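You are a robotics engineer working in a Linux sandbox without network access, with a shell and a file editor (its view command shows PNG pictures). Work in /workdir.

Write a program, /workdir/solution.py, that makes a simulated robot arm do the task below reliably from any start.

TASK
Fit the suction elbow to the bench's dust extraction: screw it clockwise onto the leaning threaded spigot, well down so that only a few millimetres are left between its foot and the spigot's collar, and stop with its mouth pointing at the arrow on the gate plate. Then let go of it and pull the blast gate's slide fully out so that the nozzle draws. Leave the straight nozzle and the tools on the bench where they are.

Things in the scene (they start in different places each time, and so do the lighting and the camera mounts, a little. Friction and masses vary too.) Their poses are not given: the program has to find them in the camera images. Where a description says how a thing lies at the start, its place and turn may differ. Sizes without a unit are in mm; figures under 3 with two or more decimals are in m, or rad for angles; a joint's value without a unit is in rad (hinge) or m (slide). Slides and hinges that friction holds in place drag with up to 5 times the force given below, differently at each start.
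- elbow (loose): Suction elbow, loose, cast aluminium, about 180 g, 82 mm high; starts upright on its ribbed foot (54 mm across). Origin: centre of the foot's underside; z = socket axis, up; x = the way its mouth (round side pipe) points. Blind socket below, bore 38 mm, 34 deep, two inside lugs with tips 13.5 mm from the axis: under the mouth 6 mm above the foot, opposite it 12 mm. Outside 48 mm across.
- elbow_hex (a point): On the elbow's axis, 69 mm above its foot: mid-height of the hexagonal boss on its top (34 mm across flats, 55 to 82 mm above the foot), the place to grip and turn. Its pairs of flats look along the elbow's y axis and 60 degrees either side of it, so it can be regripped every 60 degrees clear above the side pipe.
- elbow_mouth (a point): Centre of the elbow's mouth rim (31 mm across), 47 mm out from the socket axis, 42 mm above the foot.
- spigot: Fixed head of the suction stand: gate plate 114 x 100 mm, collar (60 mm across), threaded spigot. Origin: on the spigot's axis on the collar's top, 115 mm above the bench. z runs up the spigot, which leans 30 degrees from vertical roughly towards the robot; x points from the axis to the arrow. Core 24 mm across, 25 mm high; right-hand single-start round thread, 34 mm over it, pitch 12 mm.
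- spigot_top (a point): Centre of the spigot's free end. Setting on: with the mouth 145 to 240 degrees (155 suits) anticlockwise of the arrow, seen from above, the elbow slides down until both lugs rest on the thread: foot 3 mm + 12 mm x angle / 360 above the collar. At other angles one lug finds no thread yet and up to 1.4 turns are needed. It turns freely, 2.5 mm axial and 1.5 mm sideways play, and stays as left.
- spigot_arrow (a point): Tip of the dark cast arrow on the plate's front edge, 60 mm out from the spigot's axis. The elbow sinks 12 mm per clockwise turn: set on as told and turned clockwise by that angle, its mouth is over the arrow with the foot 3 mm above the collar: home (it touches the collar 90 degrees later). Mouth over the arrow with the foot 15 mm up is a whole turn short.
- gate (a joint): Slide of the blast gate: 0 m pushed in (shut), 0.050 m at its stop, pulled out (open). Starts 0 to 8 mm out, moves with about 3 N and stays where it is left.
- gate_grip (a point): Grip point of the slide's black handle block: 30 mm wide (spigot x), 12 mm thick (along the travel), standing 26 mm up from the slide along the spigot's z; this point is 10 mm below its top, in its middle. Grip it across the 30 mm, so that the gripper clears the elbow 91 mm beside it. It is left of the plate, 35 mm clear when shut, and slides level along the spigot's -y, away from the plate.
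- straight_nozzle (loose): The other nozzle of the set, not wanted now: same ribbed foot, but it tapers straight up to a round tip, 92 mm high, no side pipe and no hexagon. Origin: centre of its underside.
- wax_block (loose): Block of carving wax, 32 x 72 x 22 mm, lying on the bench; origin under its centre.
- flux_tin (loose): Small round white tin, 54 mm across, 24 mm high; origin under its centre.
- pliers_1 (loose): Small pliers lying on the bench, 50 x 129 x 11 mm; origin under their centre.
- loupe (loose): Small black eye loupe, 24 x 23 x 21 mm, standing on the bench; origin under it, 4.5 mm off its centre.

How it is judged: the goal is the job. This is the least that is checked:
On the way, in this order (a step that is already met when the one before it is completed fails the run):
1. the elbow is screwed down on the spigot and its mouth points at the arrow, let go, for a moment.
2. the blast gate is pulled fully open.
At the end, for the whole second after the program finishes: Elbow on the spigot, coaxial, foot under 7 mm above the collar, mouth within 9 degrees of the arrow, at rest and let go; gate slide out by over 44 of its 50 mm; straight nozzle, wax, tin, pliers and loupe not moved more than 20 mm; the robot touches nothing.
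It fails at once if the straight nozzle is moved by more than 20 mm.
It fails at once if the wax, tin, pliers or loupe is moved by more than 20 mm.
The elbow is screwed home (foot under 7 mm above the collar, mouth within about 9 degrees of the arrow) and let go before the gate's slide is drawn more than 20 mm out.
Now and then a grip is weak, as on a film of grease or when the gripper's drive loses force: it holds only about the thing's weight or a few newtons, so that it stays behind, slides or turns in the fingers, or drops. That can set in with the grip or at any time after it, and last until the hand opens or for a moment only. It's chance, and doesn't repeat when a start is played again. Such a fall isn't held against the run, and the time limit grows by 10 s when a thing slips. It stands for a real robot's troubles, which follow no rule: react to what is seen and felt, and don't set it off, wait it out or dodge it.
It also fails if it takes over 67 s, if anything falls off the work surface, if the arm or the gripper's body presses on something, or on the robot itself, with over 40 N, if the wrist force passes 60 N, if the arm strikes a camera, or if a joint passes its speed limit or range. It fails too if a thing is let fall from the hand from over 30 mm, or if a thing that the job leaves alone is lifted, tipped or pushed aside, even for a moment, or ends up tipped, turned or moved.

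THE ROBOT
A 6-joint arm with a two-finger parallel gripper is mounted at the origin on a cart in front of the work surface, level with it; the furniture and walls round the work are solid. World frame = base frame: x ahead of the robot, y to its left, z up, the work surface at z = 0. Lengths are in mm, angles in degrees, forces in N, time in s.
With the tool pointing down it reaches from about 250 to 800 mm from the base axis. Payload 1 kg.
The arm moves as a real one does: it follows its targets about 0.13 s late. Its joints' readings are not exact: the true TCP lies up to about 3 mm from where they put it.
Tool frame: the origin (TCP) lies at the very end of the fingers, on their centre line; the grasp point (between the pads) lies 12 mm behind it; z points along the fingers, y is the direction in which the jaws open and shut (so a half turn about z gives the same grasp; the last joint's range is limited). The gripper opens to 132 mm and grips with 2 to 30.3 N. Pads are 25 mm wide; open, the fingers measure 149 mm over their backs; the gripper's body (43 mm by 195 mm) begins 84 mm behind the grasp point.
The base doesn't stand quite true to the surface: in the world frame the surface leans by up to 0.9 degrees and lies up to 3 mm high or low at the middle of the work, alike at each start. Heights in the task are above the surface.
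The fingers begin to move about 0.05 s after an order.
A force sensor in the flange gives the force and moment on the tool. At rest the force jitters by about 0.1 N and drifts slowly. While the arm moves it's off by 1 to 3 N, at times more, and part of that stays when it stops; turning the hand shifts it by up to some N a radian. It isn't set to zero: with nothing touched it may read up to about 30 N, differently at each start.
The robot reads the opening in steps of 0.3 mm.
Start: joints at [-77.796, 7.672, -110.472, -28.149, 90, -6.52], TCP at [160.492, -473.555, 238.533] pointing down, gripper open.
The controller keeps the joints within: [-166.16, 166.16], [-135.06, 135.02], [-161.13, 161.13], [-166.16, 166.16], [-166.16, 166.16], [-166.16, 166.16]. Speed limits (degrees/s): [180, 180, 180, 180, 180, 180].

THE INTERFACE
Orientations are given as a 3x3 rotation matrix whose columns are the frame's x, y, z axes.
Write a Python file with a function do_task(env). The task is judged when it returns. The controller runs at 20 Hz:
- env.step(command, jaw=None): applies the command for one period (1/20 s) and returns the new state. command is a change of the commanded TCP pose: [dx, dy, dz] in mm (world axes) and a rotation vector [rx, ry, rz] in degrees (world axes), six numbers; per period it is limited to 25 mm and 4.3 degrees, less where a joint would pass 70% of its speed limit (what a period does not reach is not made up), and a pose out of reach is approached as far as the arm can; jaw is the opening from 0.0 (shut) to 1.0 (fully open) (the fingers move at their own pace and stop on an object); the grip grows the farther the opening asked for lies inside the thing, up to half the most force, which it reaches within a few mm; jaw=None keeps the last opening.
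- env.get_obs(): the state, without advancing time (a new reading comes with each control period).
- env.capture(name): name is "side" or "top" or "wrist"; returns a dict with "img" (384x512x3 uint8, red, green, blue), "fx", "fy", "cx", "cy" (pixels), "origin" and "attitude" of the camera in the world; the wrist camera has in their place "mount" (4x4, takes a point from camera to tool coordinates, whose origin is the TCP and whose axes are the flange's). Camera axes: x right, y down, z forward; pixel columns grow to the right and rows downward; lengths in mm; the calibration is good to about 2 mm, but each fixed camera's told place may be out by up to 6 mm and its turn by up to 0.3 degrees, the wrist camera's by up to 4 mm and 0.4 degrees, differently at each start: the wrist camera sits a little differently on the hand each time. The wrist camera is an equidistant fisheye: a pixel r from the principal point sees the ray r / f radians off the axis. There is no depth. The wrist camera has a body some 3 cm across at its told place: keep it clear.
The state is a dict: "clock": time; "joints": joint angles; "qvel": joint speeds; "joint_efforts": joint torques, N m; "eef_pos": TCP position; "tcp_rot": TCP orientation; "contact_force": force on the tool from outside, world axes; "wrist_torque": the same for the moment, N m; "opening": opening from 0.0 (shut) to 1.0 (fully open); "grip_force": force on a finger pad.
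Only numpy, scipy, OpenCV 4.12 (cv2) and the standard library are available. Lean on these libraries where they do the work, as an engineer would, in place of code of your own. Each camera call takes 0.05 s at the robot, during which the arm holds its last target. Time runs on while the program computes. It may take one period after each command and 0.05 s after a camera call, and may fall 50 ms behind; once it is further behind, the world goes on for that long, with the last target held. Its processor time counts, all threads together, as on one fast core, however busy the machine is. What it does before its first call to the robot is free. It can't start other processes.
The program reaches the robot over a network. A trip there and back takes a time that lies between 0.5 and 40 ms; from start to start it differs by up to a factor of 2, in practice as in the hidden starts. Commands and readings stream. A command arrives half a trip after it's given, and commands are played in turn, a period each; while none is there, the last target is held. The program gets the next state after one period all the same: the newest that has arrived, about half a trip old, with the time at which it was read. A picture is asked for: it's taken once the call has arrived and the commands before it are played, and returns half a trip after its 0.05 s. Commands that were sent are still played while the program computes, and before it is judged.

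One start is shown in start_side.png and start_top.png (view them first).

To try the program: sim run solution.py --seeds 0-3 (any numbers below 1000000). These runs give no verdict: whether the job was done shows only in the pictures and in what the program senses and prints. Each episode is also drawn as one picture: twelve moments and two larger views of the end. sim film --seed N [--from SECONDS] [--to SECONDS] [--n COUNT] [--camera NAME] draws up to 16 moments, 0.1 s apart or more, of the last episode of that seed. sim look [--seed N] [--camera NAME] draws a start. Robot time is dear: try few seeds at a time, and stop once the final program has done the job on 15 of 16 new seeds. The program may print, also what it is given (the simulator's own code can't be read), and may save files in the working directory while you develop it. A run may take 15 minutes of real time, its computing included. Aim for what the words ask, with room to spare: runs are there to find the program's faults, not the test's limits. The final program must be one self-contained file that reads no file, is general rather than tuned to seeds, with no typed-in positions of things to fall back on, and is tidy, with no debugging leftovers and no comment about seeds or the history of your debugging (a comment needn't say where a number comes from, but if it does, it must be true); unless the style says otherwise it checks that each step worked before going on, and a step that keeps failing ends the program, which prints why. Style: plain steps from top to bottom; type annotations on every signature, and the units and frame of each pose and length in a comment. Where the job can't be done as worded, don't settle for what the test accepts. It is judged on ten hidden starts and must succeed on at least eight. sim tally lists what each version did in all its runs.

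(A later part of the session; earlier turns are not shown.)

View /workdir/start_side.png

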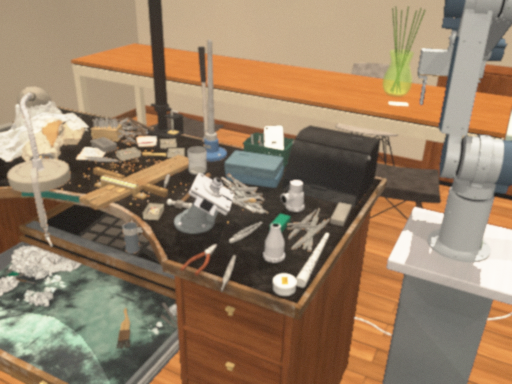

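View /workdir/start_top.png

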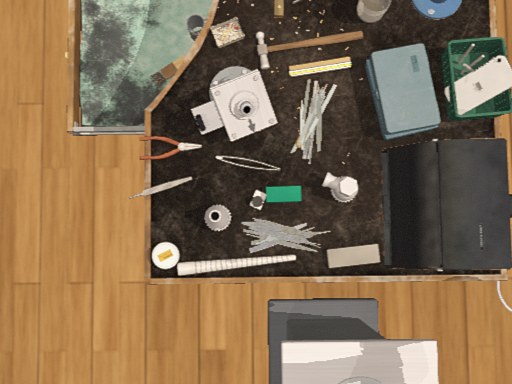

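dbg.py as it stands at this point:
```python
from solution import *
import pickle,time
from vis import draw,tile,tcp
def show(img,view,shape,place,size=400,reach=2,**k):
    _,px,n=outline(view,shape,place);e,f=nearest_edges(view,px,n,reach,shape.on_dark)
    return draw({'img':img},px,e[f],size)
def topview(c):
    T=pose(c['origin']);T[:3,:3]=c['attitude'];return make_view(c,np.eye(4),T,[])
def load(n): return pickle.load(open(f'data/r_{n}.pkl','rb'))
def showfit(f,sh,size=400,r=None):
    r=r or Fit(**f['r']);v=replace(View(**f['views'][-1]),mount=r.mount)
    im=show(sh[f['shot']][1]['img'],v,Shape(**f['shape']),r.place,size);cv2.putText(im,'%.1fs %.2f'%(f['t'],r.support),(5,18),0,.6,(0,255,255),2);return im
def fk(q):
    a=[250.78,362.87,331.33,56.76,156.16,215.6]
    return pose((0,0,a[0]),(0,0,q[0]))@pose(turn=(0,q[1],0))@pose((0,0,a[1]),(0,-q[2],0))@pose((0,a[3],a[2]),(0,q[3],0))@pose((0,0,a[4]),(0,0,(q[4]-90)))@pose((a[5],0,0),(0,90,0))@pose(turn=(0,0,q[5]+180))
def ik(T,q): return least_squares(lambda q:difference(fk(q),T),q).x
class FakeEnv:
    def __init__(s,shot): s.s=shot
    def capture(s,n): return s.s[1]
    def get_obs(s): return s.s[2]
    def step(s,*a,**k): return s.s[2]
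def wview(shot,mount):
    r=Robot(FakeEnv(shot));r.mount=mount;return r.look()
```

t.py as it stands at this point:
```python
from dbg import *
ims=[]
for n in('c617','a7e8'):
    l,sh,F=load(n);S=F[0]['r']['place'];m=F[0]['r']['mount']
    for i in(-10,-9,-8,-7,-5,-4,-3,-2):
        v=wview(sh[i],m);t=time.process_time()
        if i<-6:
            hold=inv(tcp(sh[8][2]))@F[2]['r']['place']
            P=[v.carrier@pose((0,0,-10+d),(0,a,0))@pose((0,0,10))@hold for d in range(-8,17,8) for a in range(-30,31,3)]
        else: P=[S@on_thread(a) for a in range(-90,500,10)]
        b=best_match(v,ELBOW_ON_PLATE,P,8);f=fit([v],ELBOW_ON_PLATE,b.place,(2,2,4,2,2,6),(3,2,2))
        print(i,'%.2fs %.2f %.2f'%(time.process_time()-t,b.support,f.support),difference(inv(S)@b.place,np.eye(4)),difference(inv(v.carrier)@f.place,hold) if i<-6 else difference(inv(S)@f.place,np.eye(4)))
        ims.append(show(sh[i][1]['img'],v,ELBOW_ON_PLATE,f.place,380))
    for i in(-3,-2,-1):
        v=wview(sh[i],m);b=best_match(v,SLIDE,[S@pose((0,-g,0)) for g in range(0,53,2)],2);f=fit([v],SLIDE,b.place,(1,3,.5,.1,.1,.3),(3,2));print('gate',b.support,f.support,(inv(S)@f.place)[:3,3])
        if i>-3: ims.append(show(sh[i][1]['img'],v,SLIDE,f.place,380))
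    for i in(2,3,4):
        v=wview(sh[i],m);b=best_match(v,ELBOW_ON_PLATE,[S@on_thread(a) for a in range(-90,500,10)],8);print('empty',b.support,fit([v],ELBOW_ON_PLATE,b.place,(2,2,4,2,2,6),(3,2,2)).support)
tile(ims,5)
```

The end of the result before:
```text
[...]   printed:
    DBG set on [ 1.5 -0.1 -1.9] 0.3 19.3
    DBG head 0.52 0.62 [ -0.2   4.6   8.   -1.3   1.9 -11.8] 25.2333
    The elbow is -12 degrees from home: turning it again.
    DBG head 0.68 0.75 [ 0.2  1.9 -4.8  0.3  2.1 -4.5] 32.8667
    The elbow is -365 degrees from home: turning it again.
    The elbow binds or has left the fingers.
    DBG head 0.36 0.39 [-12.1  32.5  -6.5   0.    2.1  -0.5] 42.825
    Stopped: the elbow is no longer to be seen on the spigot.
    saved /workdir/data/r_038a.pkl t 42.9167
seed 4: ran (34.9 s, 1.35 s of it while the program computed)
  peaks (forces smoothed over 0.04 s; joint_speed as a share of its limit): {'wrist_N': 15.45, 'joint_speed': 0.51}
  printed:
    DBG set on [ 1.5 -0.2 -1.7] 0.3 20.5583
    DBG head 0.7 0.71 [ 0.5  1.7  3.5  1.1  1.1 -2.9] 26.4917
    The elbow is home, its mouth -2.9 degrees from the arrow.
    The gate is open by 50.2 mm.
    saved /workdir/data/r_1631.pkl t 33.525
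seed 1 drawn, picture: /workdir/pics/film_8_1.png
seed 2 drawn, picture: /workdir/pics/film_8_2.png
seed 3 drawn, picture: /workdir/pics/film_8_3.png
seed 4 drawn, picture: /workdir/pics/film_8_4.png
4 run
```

```bash
cd /workdir; cat > t.py <<'E'
from dbg import *
ims=[]
for n,t0,t1 in(('4b53',19.0,25),('b543',0,0),('038a',17.7,23.8),('1631',29,33)):
    l,sh,F=load(n);ims+=[showfit(f,sh,480) for f in F if not f['shape']['on_dark']][:3]
    S=F[0]['r']['place'];print(n,F[0]['r']['support'],S[:3,3],F[2]['r']['place'][:3,3],F[2]['r']['support'])
    for o in l[::3]:
        T=inv(S)@tcp(o)
        if t0<o['clock']<t1: print('%.2f'%o['clock'],T[:3,3],round(heading(T),1),o['contact_force']@o['tcp_rot'],o['wrist_torque']@o['tcp_rot'],round(o['opening']*132,1),round(o['grip_force'],1))
tile(ims,4)
E
python3 t.py; sim film --seed 3 --from 22.4 --to 23.9 --n 16 --camera wrist
```

View /workdir/m.png

```text
4b53 0.975752508361204 [646.9  245.61 114.48] [429.12  21.44  -2.19] 0.8408360128617364
19.07 [-0.08  0.65 73.58] -138.0 [-3.2  -3.3   1.94] [ 0.35 -0.39 -0.04] 34.1 15.1
19.23 [-0.17  0.67 72.78] -138.0 [-2.9  -3.23  1.91] [ 0.35 -0.38 -0.03] 34.1 15.1
19.38 [-0.15  0.67 71.85] -138.0 [-2.9  -3.2   2.03] [ 0.34 -0.39 -0.03] 34.1 15.1
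19.52 [-0.14  0.67 70.93] -138.0 [-3.29 -3.31  2.06] [ 0.35 -0.39 -0.03] 34.1 15.2
19.68 [-0.14  0.67 70.03] -138.0 [-2.74 -3.85  1.45] [ 0.35 -0.39 -0.04] 34.1 15.2
19.82 [-0.14  0.67 69.13] -138.0 [-2.96 -3.33  1.94] [ 0.35 -0.39 -0.04] 34.1 15.2
19.98 [-0.13  0.67 68.22] -138.0 [-2.97 -3.67  1.85] [ 0.35 -0.4  -0.04] 34.1 15.2
20.12 [-0.13  0.67 67.32] -138.0 [-2.53 -3.84  1.84] [ 0.36 -0.38 -0.04] 34.1 15.2
20.27 [-0.69  0.88 66.9 ] -138.0 [-2.35 -3.97 -1.34] [ 0.46 -0.4  -0.04] 34.1 15.2
20.43 [-0.95  0.9  66.76] -138.0 [-3.47 -5.8  -5.84] [ 0.98 -0.62 -0.03] 34.1 15.2
20.71 [-0.96  0.9  66.76] -138.0 [-3.55 -5.9  -5.72] [ 0.97 -0.62 -0.04] 34.1 15.2
20.86 [-0.95  0.9  66.76] -138.0 [-3.8  -5.97 -5.9 ] [ 0.98 -0.63 -0.04] 34.1 15.2
21.01 [-0.95  0.91 66.76] -138.1 [-3.45 -5.77 -5.82] [ 0.93 -0.65 -0.04] 34.1 15.2
21.16 [-0.87  1.01 66.72] -140.7 [-3.78 -4.3  -3.18] [ 0.69 -0.73 -0.05] 34.1 15.2
21.31 [-0.76  0.95 66.62] -148.1 [-3.85 -3.33  1.19] [ 0.47 -0.6  -0.02] 34.1 15.1
21.46 [-0.64  0.93 66.42] -157.5 [-2.96 -2.06  1.26] [ 0.25 -0.53 -0.02] 34.1 15.1
21.61 [-0.54  0.81 65.89] -167.1 [-3.95 -0.59 -1.93] [ 0.08 -0.49  0.  ] 34.1 15.1
21.76 [-0.77  0.86 65.51] -176.8 [-2.67  0.95 -1.87] [ 0.02 -0.54  0.03] 34.1 15.1
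21.91 [-0.79  0.8  65.16] 173.5 [-3.91  1.71 -2.3 ] [-0.05 -0.54  0.03] 34.1 15.1
22.06 [-0.81  0.93 64.85] 163.7 [-1.2   3.66 -0.73] [-0.25 -0.42  0.03] 34.1 15.1
22.21 [-0.84  1.   64.48] 154.0 [-0.83  3.64 -1.61] [-0.32 -0.46  0.04] 34.1 15.1
22.36 [-0.76  1.18 64.1 ] 144.3 [-1.7   5.66 -4.04] [-0.61 -0.64  0.05] 34.1 15.1
22.51 [-0.62  1.29 63.76] 134.5 [-0.42  6.39 -4.86] [-0.66 -0.61  0.05] 34.1 15.1
22.66 [-0.47  1.37 63.42] 124.8 [ 0.6   7.74 -6.61] [-1.03 -0.68  0.03] 34.1 15.1
22.81 [-0.4   1.36 63.12] 115.1 [ 1.18  7.43 -5.92] [-1.2  -0.5   0.04] 34.1 15.1
22.96 [-0.43  1.3  62.85] 105.4 [ 1.71  7.86 -9.16] [-1.54 -0.51  0.03] 34.1 15.1
23.11 [-0.93  1.07 62.84] 95.7 [ 1.96  9.49 -7.71] [-1.48 -0.41  0.03] 34.1 15.1
23.26 [-1.32  0.85 62.62] 86.0 [ 3.74  7.43 -7.55] [-1.32 -0.21  0.02] 34.1 15.1
23.41 [-1.36  0.87 62.31] 76.3 [ 5.08  6.7  -7.9 ] [-1.25 -0.05  0.01] 34.1 15.1
23.56 [-1.4   0.92 61.99] 67.0 [ 6.11  7.14 -6.96] [-1.29  0.06  0.  ] 34.1 15.1
23.71 [-1.57  0.77 61.81] 61.6 [ 7.67  5.35 -6.1 ] [-1.14  0.24 -0.01] 34.1 15.1
23.86 [-1.57  0.78 61.76] 60.3 [ 7.68  5.42 -6.42] [-1.1   0.31 -0.01] 34.1 15.1
24.01 [-1.57  0.78 61.75] 60.1 [ 7.65  5.26 -6.3 ] [-1.12  0.3  -0.02] 34.1 15.1
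24.16 [-1.57  0.78 61.75] 60.1 [ 7.89  5.4  -6.25] [-1.12  0.3  -0.01] 34.1 15.1
24.31 [-1.19  0.76 61.14] 60.0 [ 7.94  2.97 -0.02] [-0.43  0.24  0.01] 36.8 0.4
24.46 [-0.87  0.7  60.79] 60.0 [7.17 2.37 0.45] [-0.25  0.17 -0.  ] 49.2 0.0
24.61 [-0.65  0.65 60.63] 60.0 [7.24 1.87 0.59] [-0.25  0.17  0.  ] 61.5 0.0
24.76 [-0.16  0.31 60.99] 60.0 [7.15 1.6  2.37] [-0.25  0.18  0.01] 61.9 0.0
24.91 [-0.87 -2.44 76.76] 60.2 [7.6  2.71 1.94] [-0.25  0.15 -0.  ] 61.9 0.0
b543 0.9300168634064081 [604.48 274.3  113.69] [447.53  -0.24  -1.95] 0.8564593301435407
038a 0.9463537300922046 [586.33 193.97 115.8 ] [439.64  34.29   0.12] 0.7910685805422647
17.77 [-0.49  0.45 76.31] -138.0 [-0.76  1.24  2.23] [ 0.31 -0.37  0.02] 34.1 15.1
17.92 [-0.43  0.45 74.32] -138.0 [-0.85  0.81  2.24] [ 0.31 -0.37  0.01] 34.1 15.1
18.07 [-0.46  0.45 73.34] -138.0 [-1.54  1.02  1.58] [ 0.31 -0.38  0.01] 34.1 15.1
18.22 [-0.53  0.46 72.51] -138.0 [-1.44  1.72  1.85] [ 0.31 -0.38  0.02] 34.1 15.1
18.37 [-0.5   0.46 71.58] -138.0 [-1.08  1.17  1.82] [ 0.31 -0.37  0.02] 34.1 15.1
18.52 [-0.49  0.46 70.66] -138.0 [-1.5   1.58  1.8 ] [ 0.3  -0.38  0.02] 34.1 15.1
18.67 [-0.49  0.45 69.76] -138.0 [-0.88  0.74  2.18] [ 0.31 -0.38  0.01] 34.1 15.1
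18.82 [-0.49  0.45 68.86] -138.0 [-1.22  0.84  2.34] [ 0.31 -0.38  0.01] 34.1 15.1
18.97 [-0.85  0.47 68.25] -138.0 [-0.67  0.07 -1.9 ] [ 0.54 -0.4   0.02] 34.1 15.1
19.12 [-1.31  0.46 68.13] -138.0 [-1.48 -0.99 -5.65] [ 0.83 -0.52  0.02] 34.1 15.1
19.40 [-1.31  0.46 68.13] -138.0 [-1.75 -0.84 -5.56] [ 0.84 -0.51  0.02] 34.1 15.1
19.55 [-1.31  0.46 68.13] -138.0 [-1.62 -0.79 -5.56] [ 0.83 -0.51  0.02] 34.1 15.1
19.70 [-1.31  0.46 68.13] -138.0 [-1.34 -0.37 -5.55] [ 0.8  -0.53  0.01] 34.1 15.1
19.85 [-1.24  0.6  68.11] -140.4 [-2.32  0.78 -3.49] [ 0.58 -0.65  0.01] 34.1 15.1
20.00 [-1.16  0.57 68.03] -147.6 [-0.54  0.04  0.79] [ 0.31 -0.48  0.01] 34.1 15.1
20.15 [-1.12  0.64 67.99] -156.9 [-2.05  0.57  1.81] [ 0.2  -0.47  0.01] 34.1 15.1
20.30 [-0.66  0.76 67.26] -166.6 [-0.53 -0.6  -0.46] [ 0.15 -0.52  0.  ] 34.1 15.1
20.45 [-1.01  0.98 66.86] -176.3 [-0.82  1.11 -2.75] [ 0.14 -0.59  0.  ] 34.1 15.1
20.60 [-1.14  0.85 66.5 ] 174.0 [ 0.3   0.72 -2.68] [-0.01 -0.54  0.  ] 34.1 15.1
20.75 [-1.17  0.98 66.18] 164.3 [ 0.06  1.74 -2.43] [-0.17 -0.44  0.01] 34.1 15.1
20.90 [-1.12  1.12 65.83] 154.5 [ 1.27  0.41 -2.48] [-0.26 -0.4  -0.  ] 34.1 15.1
21.05 [-1.11  1.25 65.51] 144.8 [ 0.33  0.68 -1.26] [-0.4  -0.31 -0.  ] 34.1 15.1
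21.20 [-1.03  1.42 65.17] 135.1 [ 2.66 -0.21 -0.98] [-0.49 -0.22 -0.01] 34.1 15.1
21.35 [-0.98  1.59 64.85] 125.4 [ 1.25  0.38 -1.44] [-0.61 -0.1  -0.01] 34.1 15.1
21.50 [-0.89  1.76 64.5 ] 115.6 [ 2.04 -0.85 -2.75] [-0.71  0.02 -0.02] 34.1 15.1
21.65 [-0.79  1.82 64.19] 105.9 [ 1.77  0.52 -4.39] [-0.87  0.03 -0.02] 34.1 15.2
21.80 [-1.03  1.77 64.08] 96.2 [ 2.57  0.23 -4.55] [-0.78  0.11 -0.03] 34.1 15.2
21.95 [-1.26  1.6  63.86] 86.5 [ 1.38 -1.15 -4.73] [-0.57  0.15 -0.02] 34.1 15.1
22.10 [-1.32  1.49 63.54] 76.8 [ 1.24 -1.74 -3.72] [-0.51  0.19 -0.02] 34.1 15.1
22.25 [-1.28  1.45 63.2 ] 67.5 [ 0.25 -1.56 -3.76] [-0.46  0.24 -0.02] 34.1 15.1
22.40 [-1.25  1.45 62.99] 61.7 [ 0.56 -1.34 -3.52] [-0.45  0.28 -0.02] 34.1 15.1
22.55 [-1.23  1.41 62.91] 60.2 [ 1.12 -2.77 -4.63] [-0.41  0.29 -0.03] 34.1 15.1
22.70 [-1.22  1.35 62.85] 60.0 [ 0.86 -2.49 -6.11] [-0.39  0.32 -0.02] 34.1 15.1
22.85 [-1.22  1.35 62.85] 60.0 [ 0.69 -2.88 -6.22] [-0.37  0.33 -0.03] 34.1 15.1
23.00 [-0.7   1.02 62.17] 60.0 [ 0.94 -2.8   0.4 ] [-0.32  0.2  -0.03] 36.5 0.3
23.15 [-0.56  0.78 61.94] 60.0 [ 0.37 -3.24  0.91] [-0.2   0.14 -0.03] 47.5 0.0
23.30 [-0.44  0.72 61.85] 60.0 [ 0.44 -3.6   1.05] [-0.2   0.13 -0.03] 61.2 0.0
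23.45 [ 0.3   0.37 62.02] 60.0 [-0.08 -3.16  1.84] [-0.19  0.15 -0.03] 61.9 0.0
23.60 [ 0.29 -2.06 76.9 ] 60.1 [ 0.53 -3.54  1.77] [-0.21  0.13 -0.03] 61.9 0.0
23.75 [-1.51 -2.37 98.52] 60.2 [ 0.53 -3.51  0.57] [-0.2   0.13 -0.02] 61.9 0.0
1631 0.9736170212765958 [629.15 205.88 111.4 ] [425.09 313.28  -6.55] 0.7663398692810458
29.04 [ -0.14 -94.49 -10.44] 90.0 [-3.26  7.49 -0.82] [-0.51 -0.11 -0.05] 61.9 0.0
29.19 [ -0.2  -94.48 -10.43] 90.0 [-3.36  7.66 -0.63] [-0.51 -0.11 -0.05] 53.9 0.0
29.34 [ -0.24 -94.47 -10.42] 90.0 [-3.33  7.72 -0.33] [-0.51 -0.11 -0.05] 38.5 0.0
29.49 [ -0.26 -94.47 -10.41] 90.0 [-3.59  7.48 -0.31] [-0.51 -0.11 -0.05] 34.5 0.0
29.64 [ -0.27 -94.47 -10.41] 90.0 [-3.13  7.79 -0.28] [-0.51 -0.11 -0.05] 30.8 0.0
29.79 [ -0.05 -94.46 -10.48] 90.0 [-4.64 12.98 -5.02] [-1.62 -0.37  0.  ] 30.1 15.1
29.94 [ -0.06 -94.46 -10.48] 90.0 [-4.49 13.22 -5.22] [-1.61 -0.37 -0.  ] 30.1 15.1
30.09 [ -0.07 -94.45 -10.47] 89.9 [ 1.72 13.69 -4.  ] [-1.54  0.58 -0.15] 30.1 15.1
30.24 [ -0.11 -97.74 -10.52] 89.9 [ 1.8  15.79 -7.4 ] [-2.13  0.55 -0.26] 30.1 15.1
30.39 [  -0.1  -103.15  -10.51] 89.9 [ 1.61 13.79 -6.68] [-1.79  0.57 -0.22] 30.1 15.1
30.54 [  -0.09 -108.63  -10.52] 89.9 [ 1.43 11.71 -7.87] [-1.5   0.61 -0.16] 30.1 15.2
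30.69 [  -0.09 -114.01  -10.55] 89.9 [ 1.39 10.71 -9.75] [-1.42  0.64 -0.12] 30.1 15.2
30.84 [  -0.07 -119.48  -10.52] 89.9 [ 1.14  8.27 -7.67] [-1.01  0.66 -0.11] 30.1 15.2
30.99 [  -0.   -125.6   -10.37] 89.9 [1.23 3.23 4.56] [ 0.22  0.71 -0.12] 30.1 15.1
31.14 [  -0.01 -131.75  -10.34] 89.9 [1.63 1.47 6.03] [ 0.43  0.74 -0.05] 30.1 15.1
31.29 [  -0.04 -135.91  -10.4 ] 89.9 [1.59 5.17 0.46] [-0.16  0.71 -0.  ] 30.1 15.1
31.44 [  -0.02 -137.81  -10.36] 89.9 [1.33 3.21 3.89] [ 0.25  0.74 -0.02] 30.1 15.1
31.59 [  -0.03 -139.48  -10.36] 89.9 [1.87 4.01 3.89] [ 0.18  0.75 -0.02] 30.1 15.1
31.74 [  -0.03 -140.56  -10.36] 89.9 [3.47 3.46 4.03] [ 0.23  1.09 -0.04] 30.1 15.1
31.89 [  -0.03 -140.55  -10.34] 89.9 [6.87 3.22 6.22] [ 0.37  1.54 -0.17] 30.1 15.1
32.04 [  -0.03 -140.56  -10.31] 89.8 [9.75 2.84 7.34] [ 0.4   2.01 -0.17] 30.1 15.1
32.19 [  -0.02 -140.57  -10.32] 89.9 [6.19 3.87 6.66] [0.21 1.45 0.07] 30.1 15.1
32.34 [   0.04 -142.4   -10.4 ] 90.1 [-3.43  7.01  0.3 ] [-0.51 -0.12 -0.04] 32.4 0.0
32.49 [   0.82 -142.66  -10.51] 90.1 [-3.06  7.89  0.18] [-0.5  -0.1  -0.05] 43.5 0.0
32.64 [   0.63 -142.61   -9.94] 90.1 [-3.26  7.53 -0.26] [-0.5  -0.1  -0.05] 60.9 0.0
32.79 [   1.09 -141.56   -7.52] 90.1 [-3.73  6.91  0.  ] [-0.5  -0.1  -0.05] 61.9 0.0
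32.94 [   1.53 -140.94    8.03] 90.0 [-2.39  9.62  0.39] [-0.51 -0.08 -0.05] 61.9 0.0
picture: /workdir/pics/part_0_3.png
```

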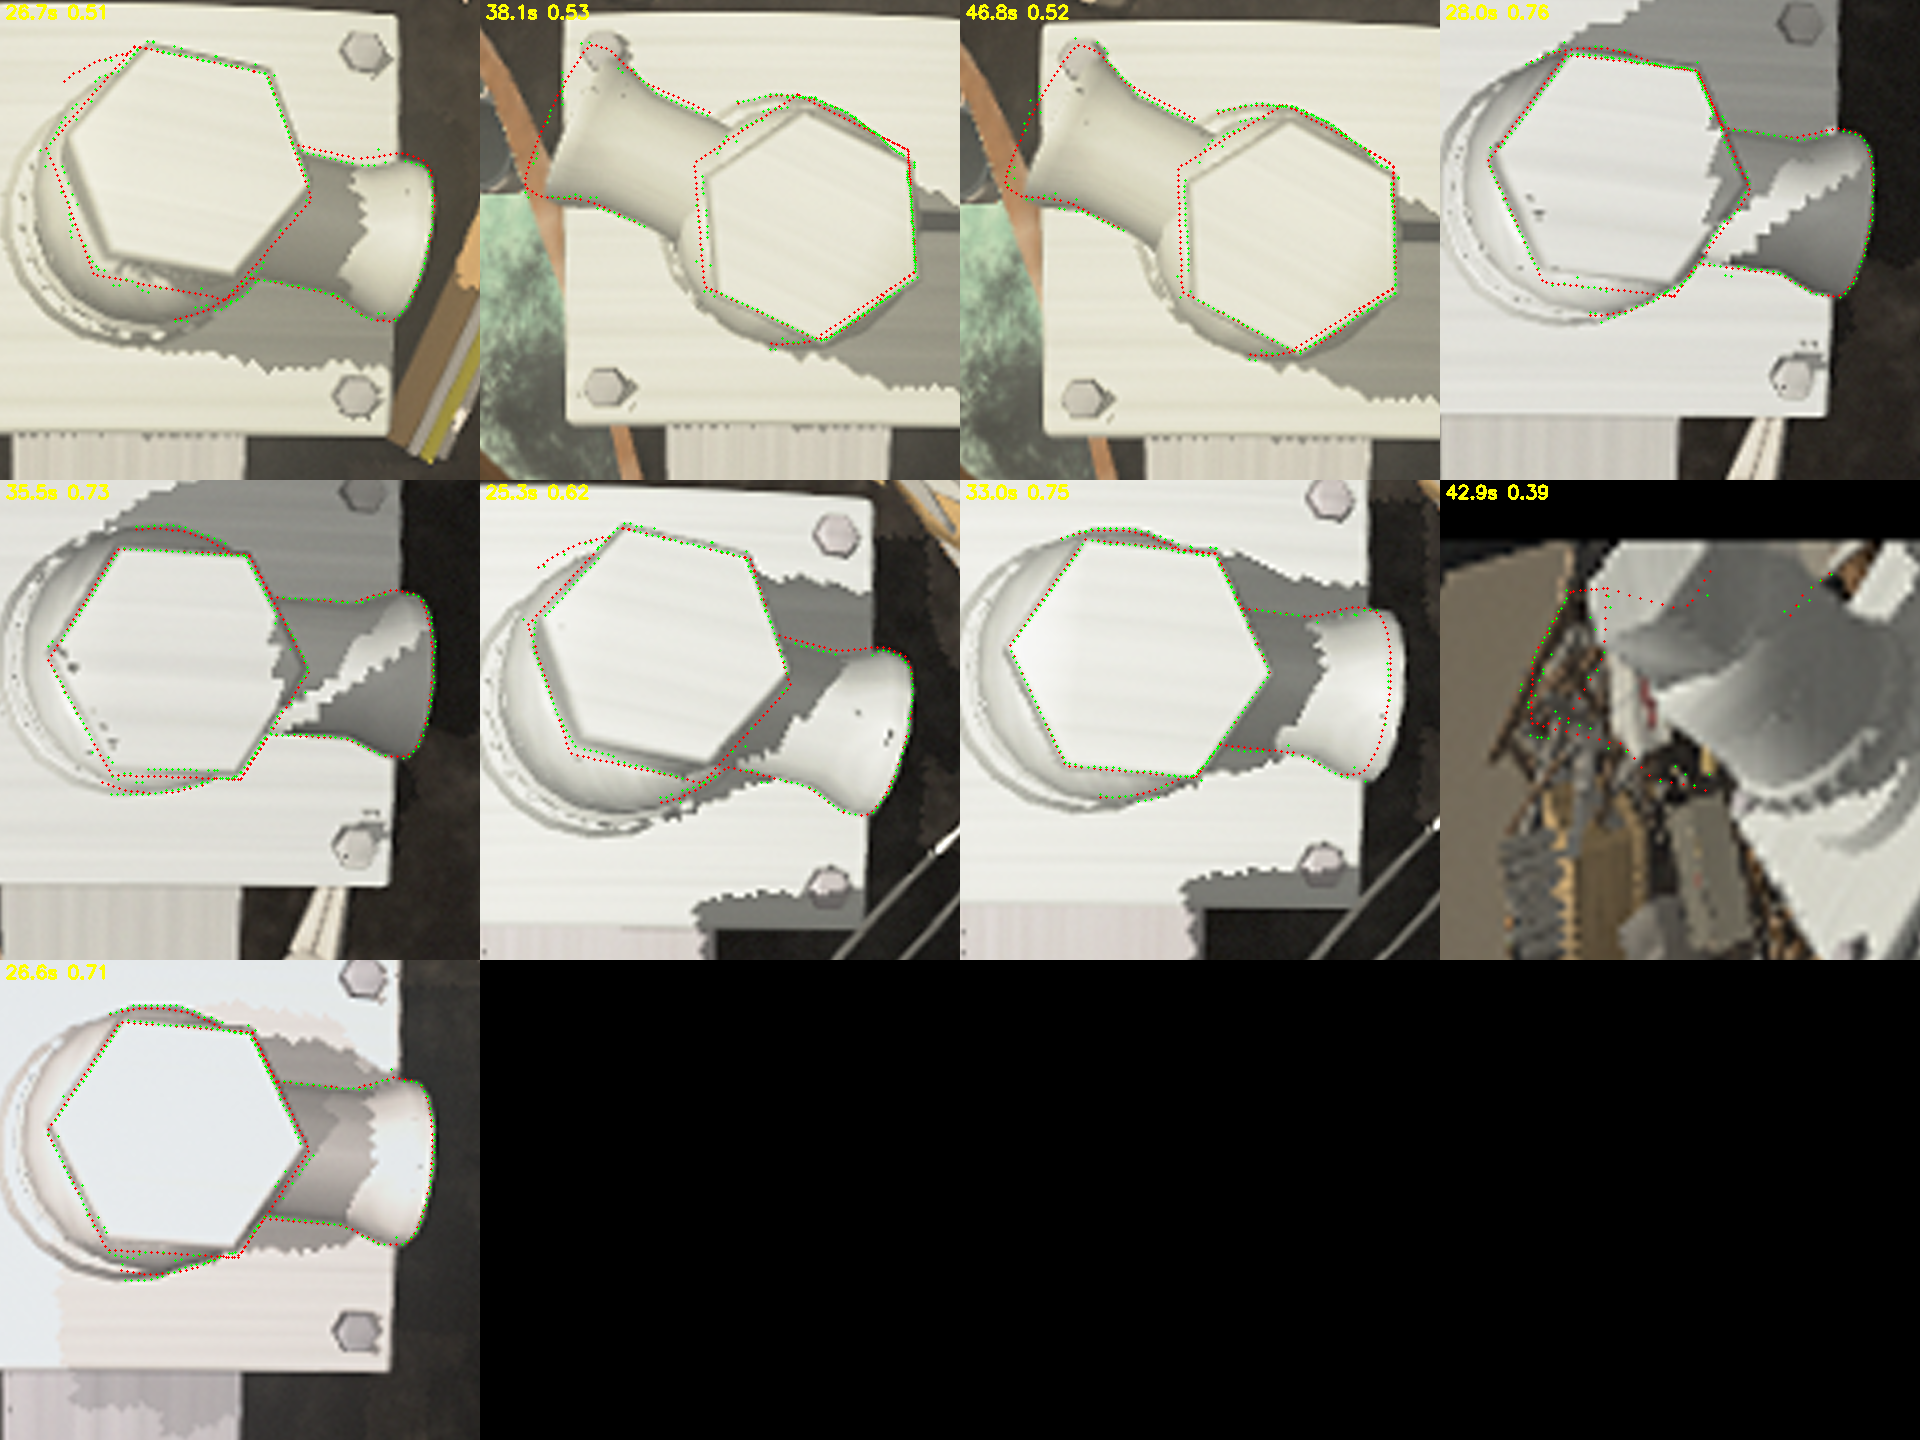

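View /workdir/pics/part_0_3.png

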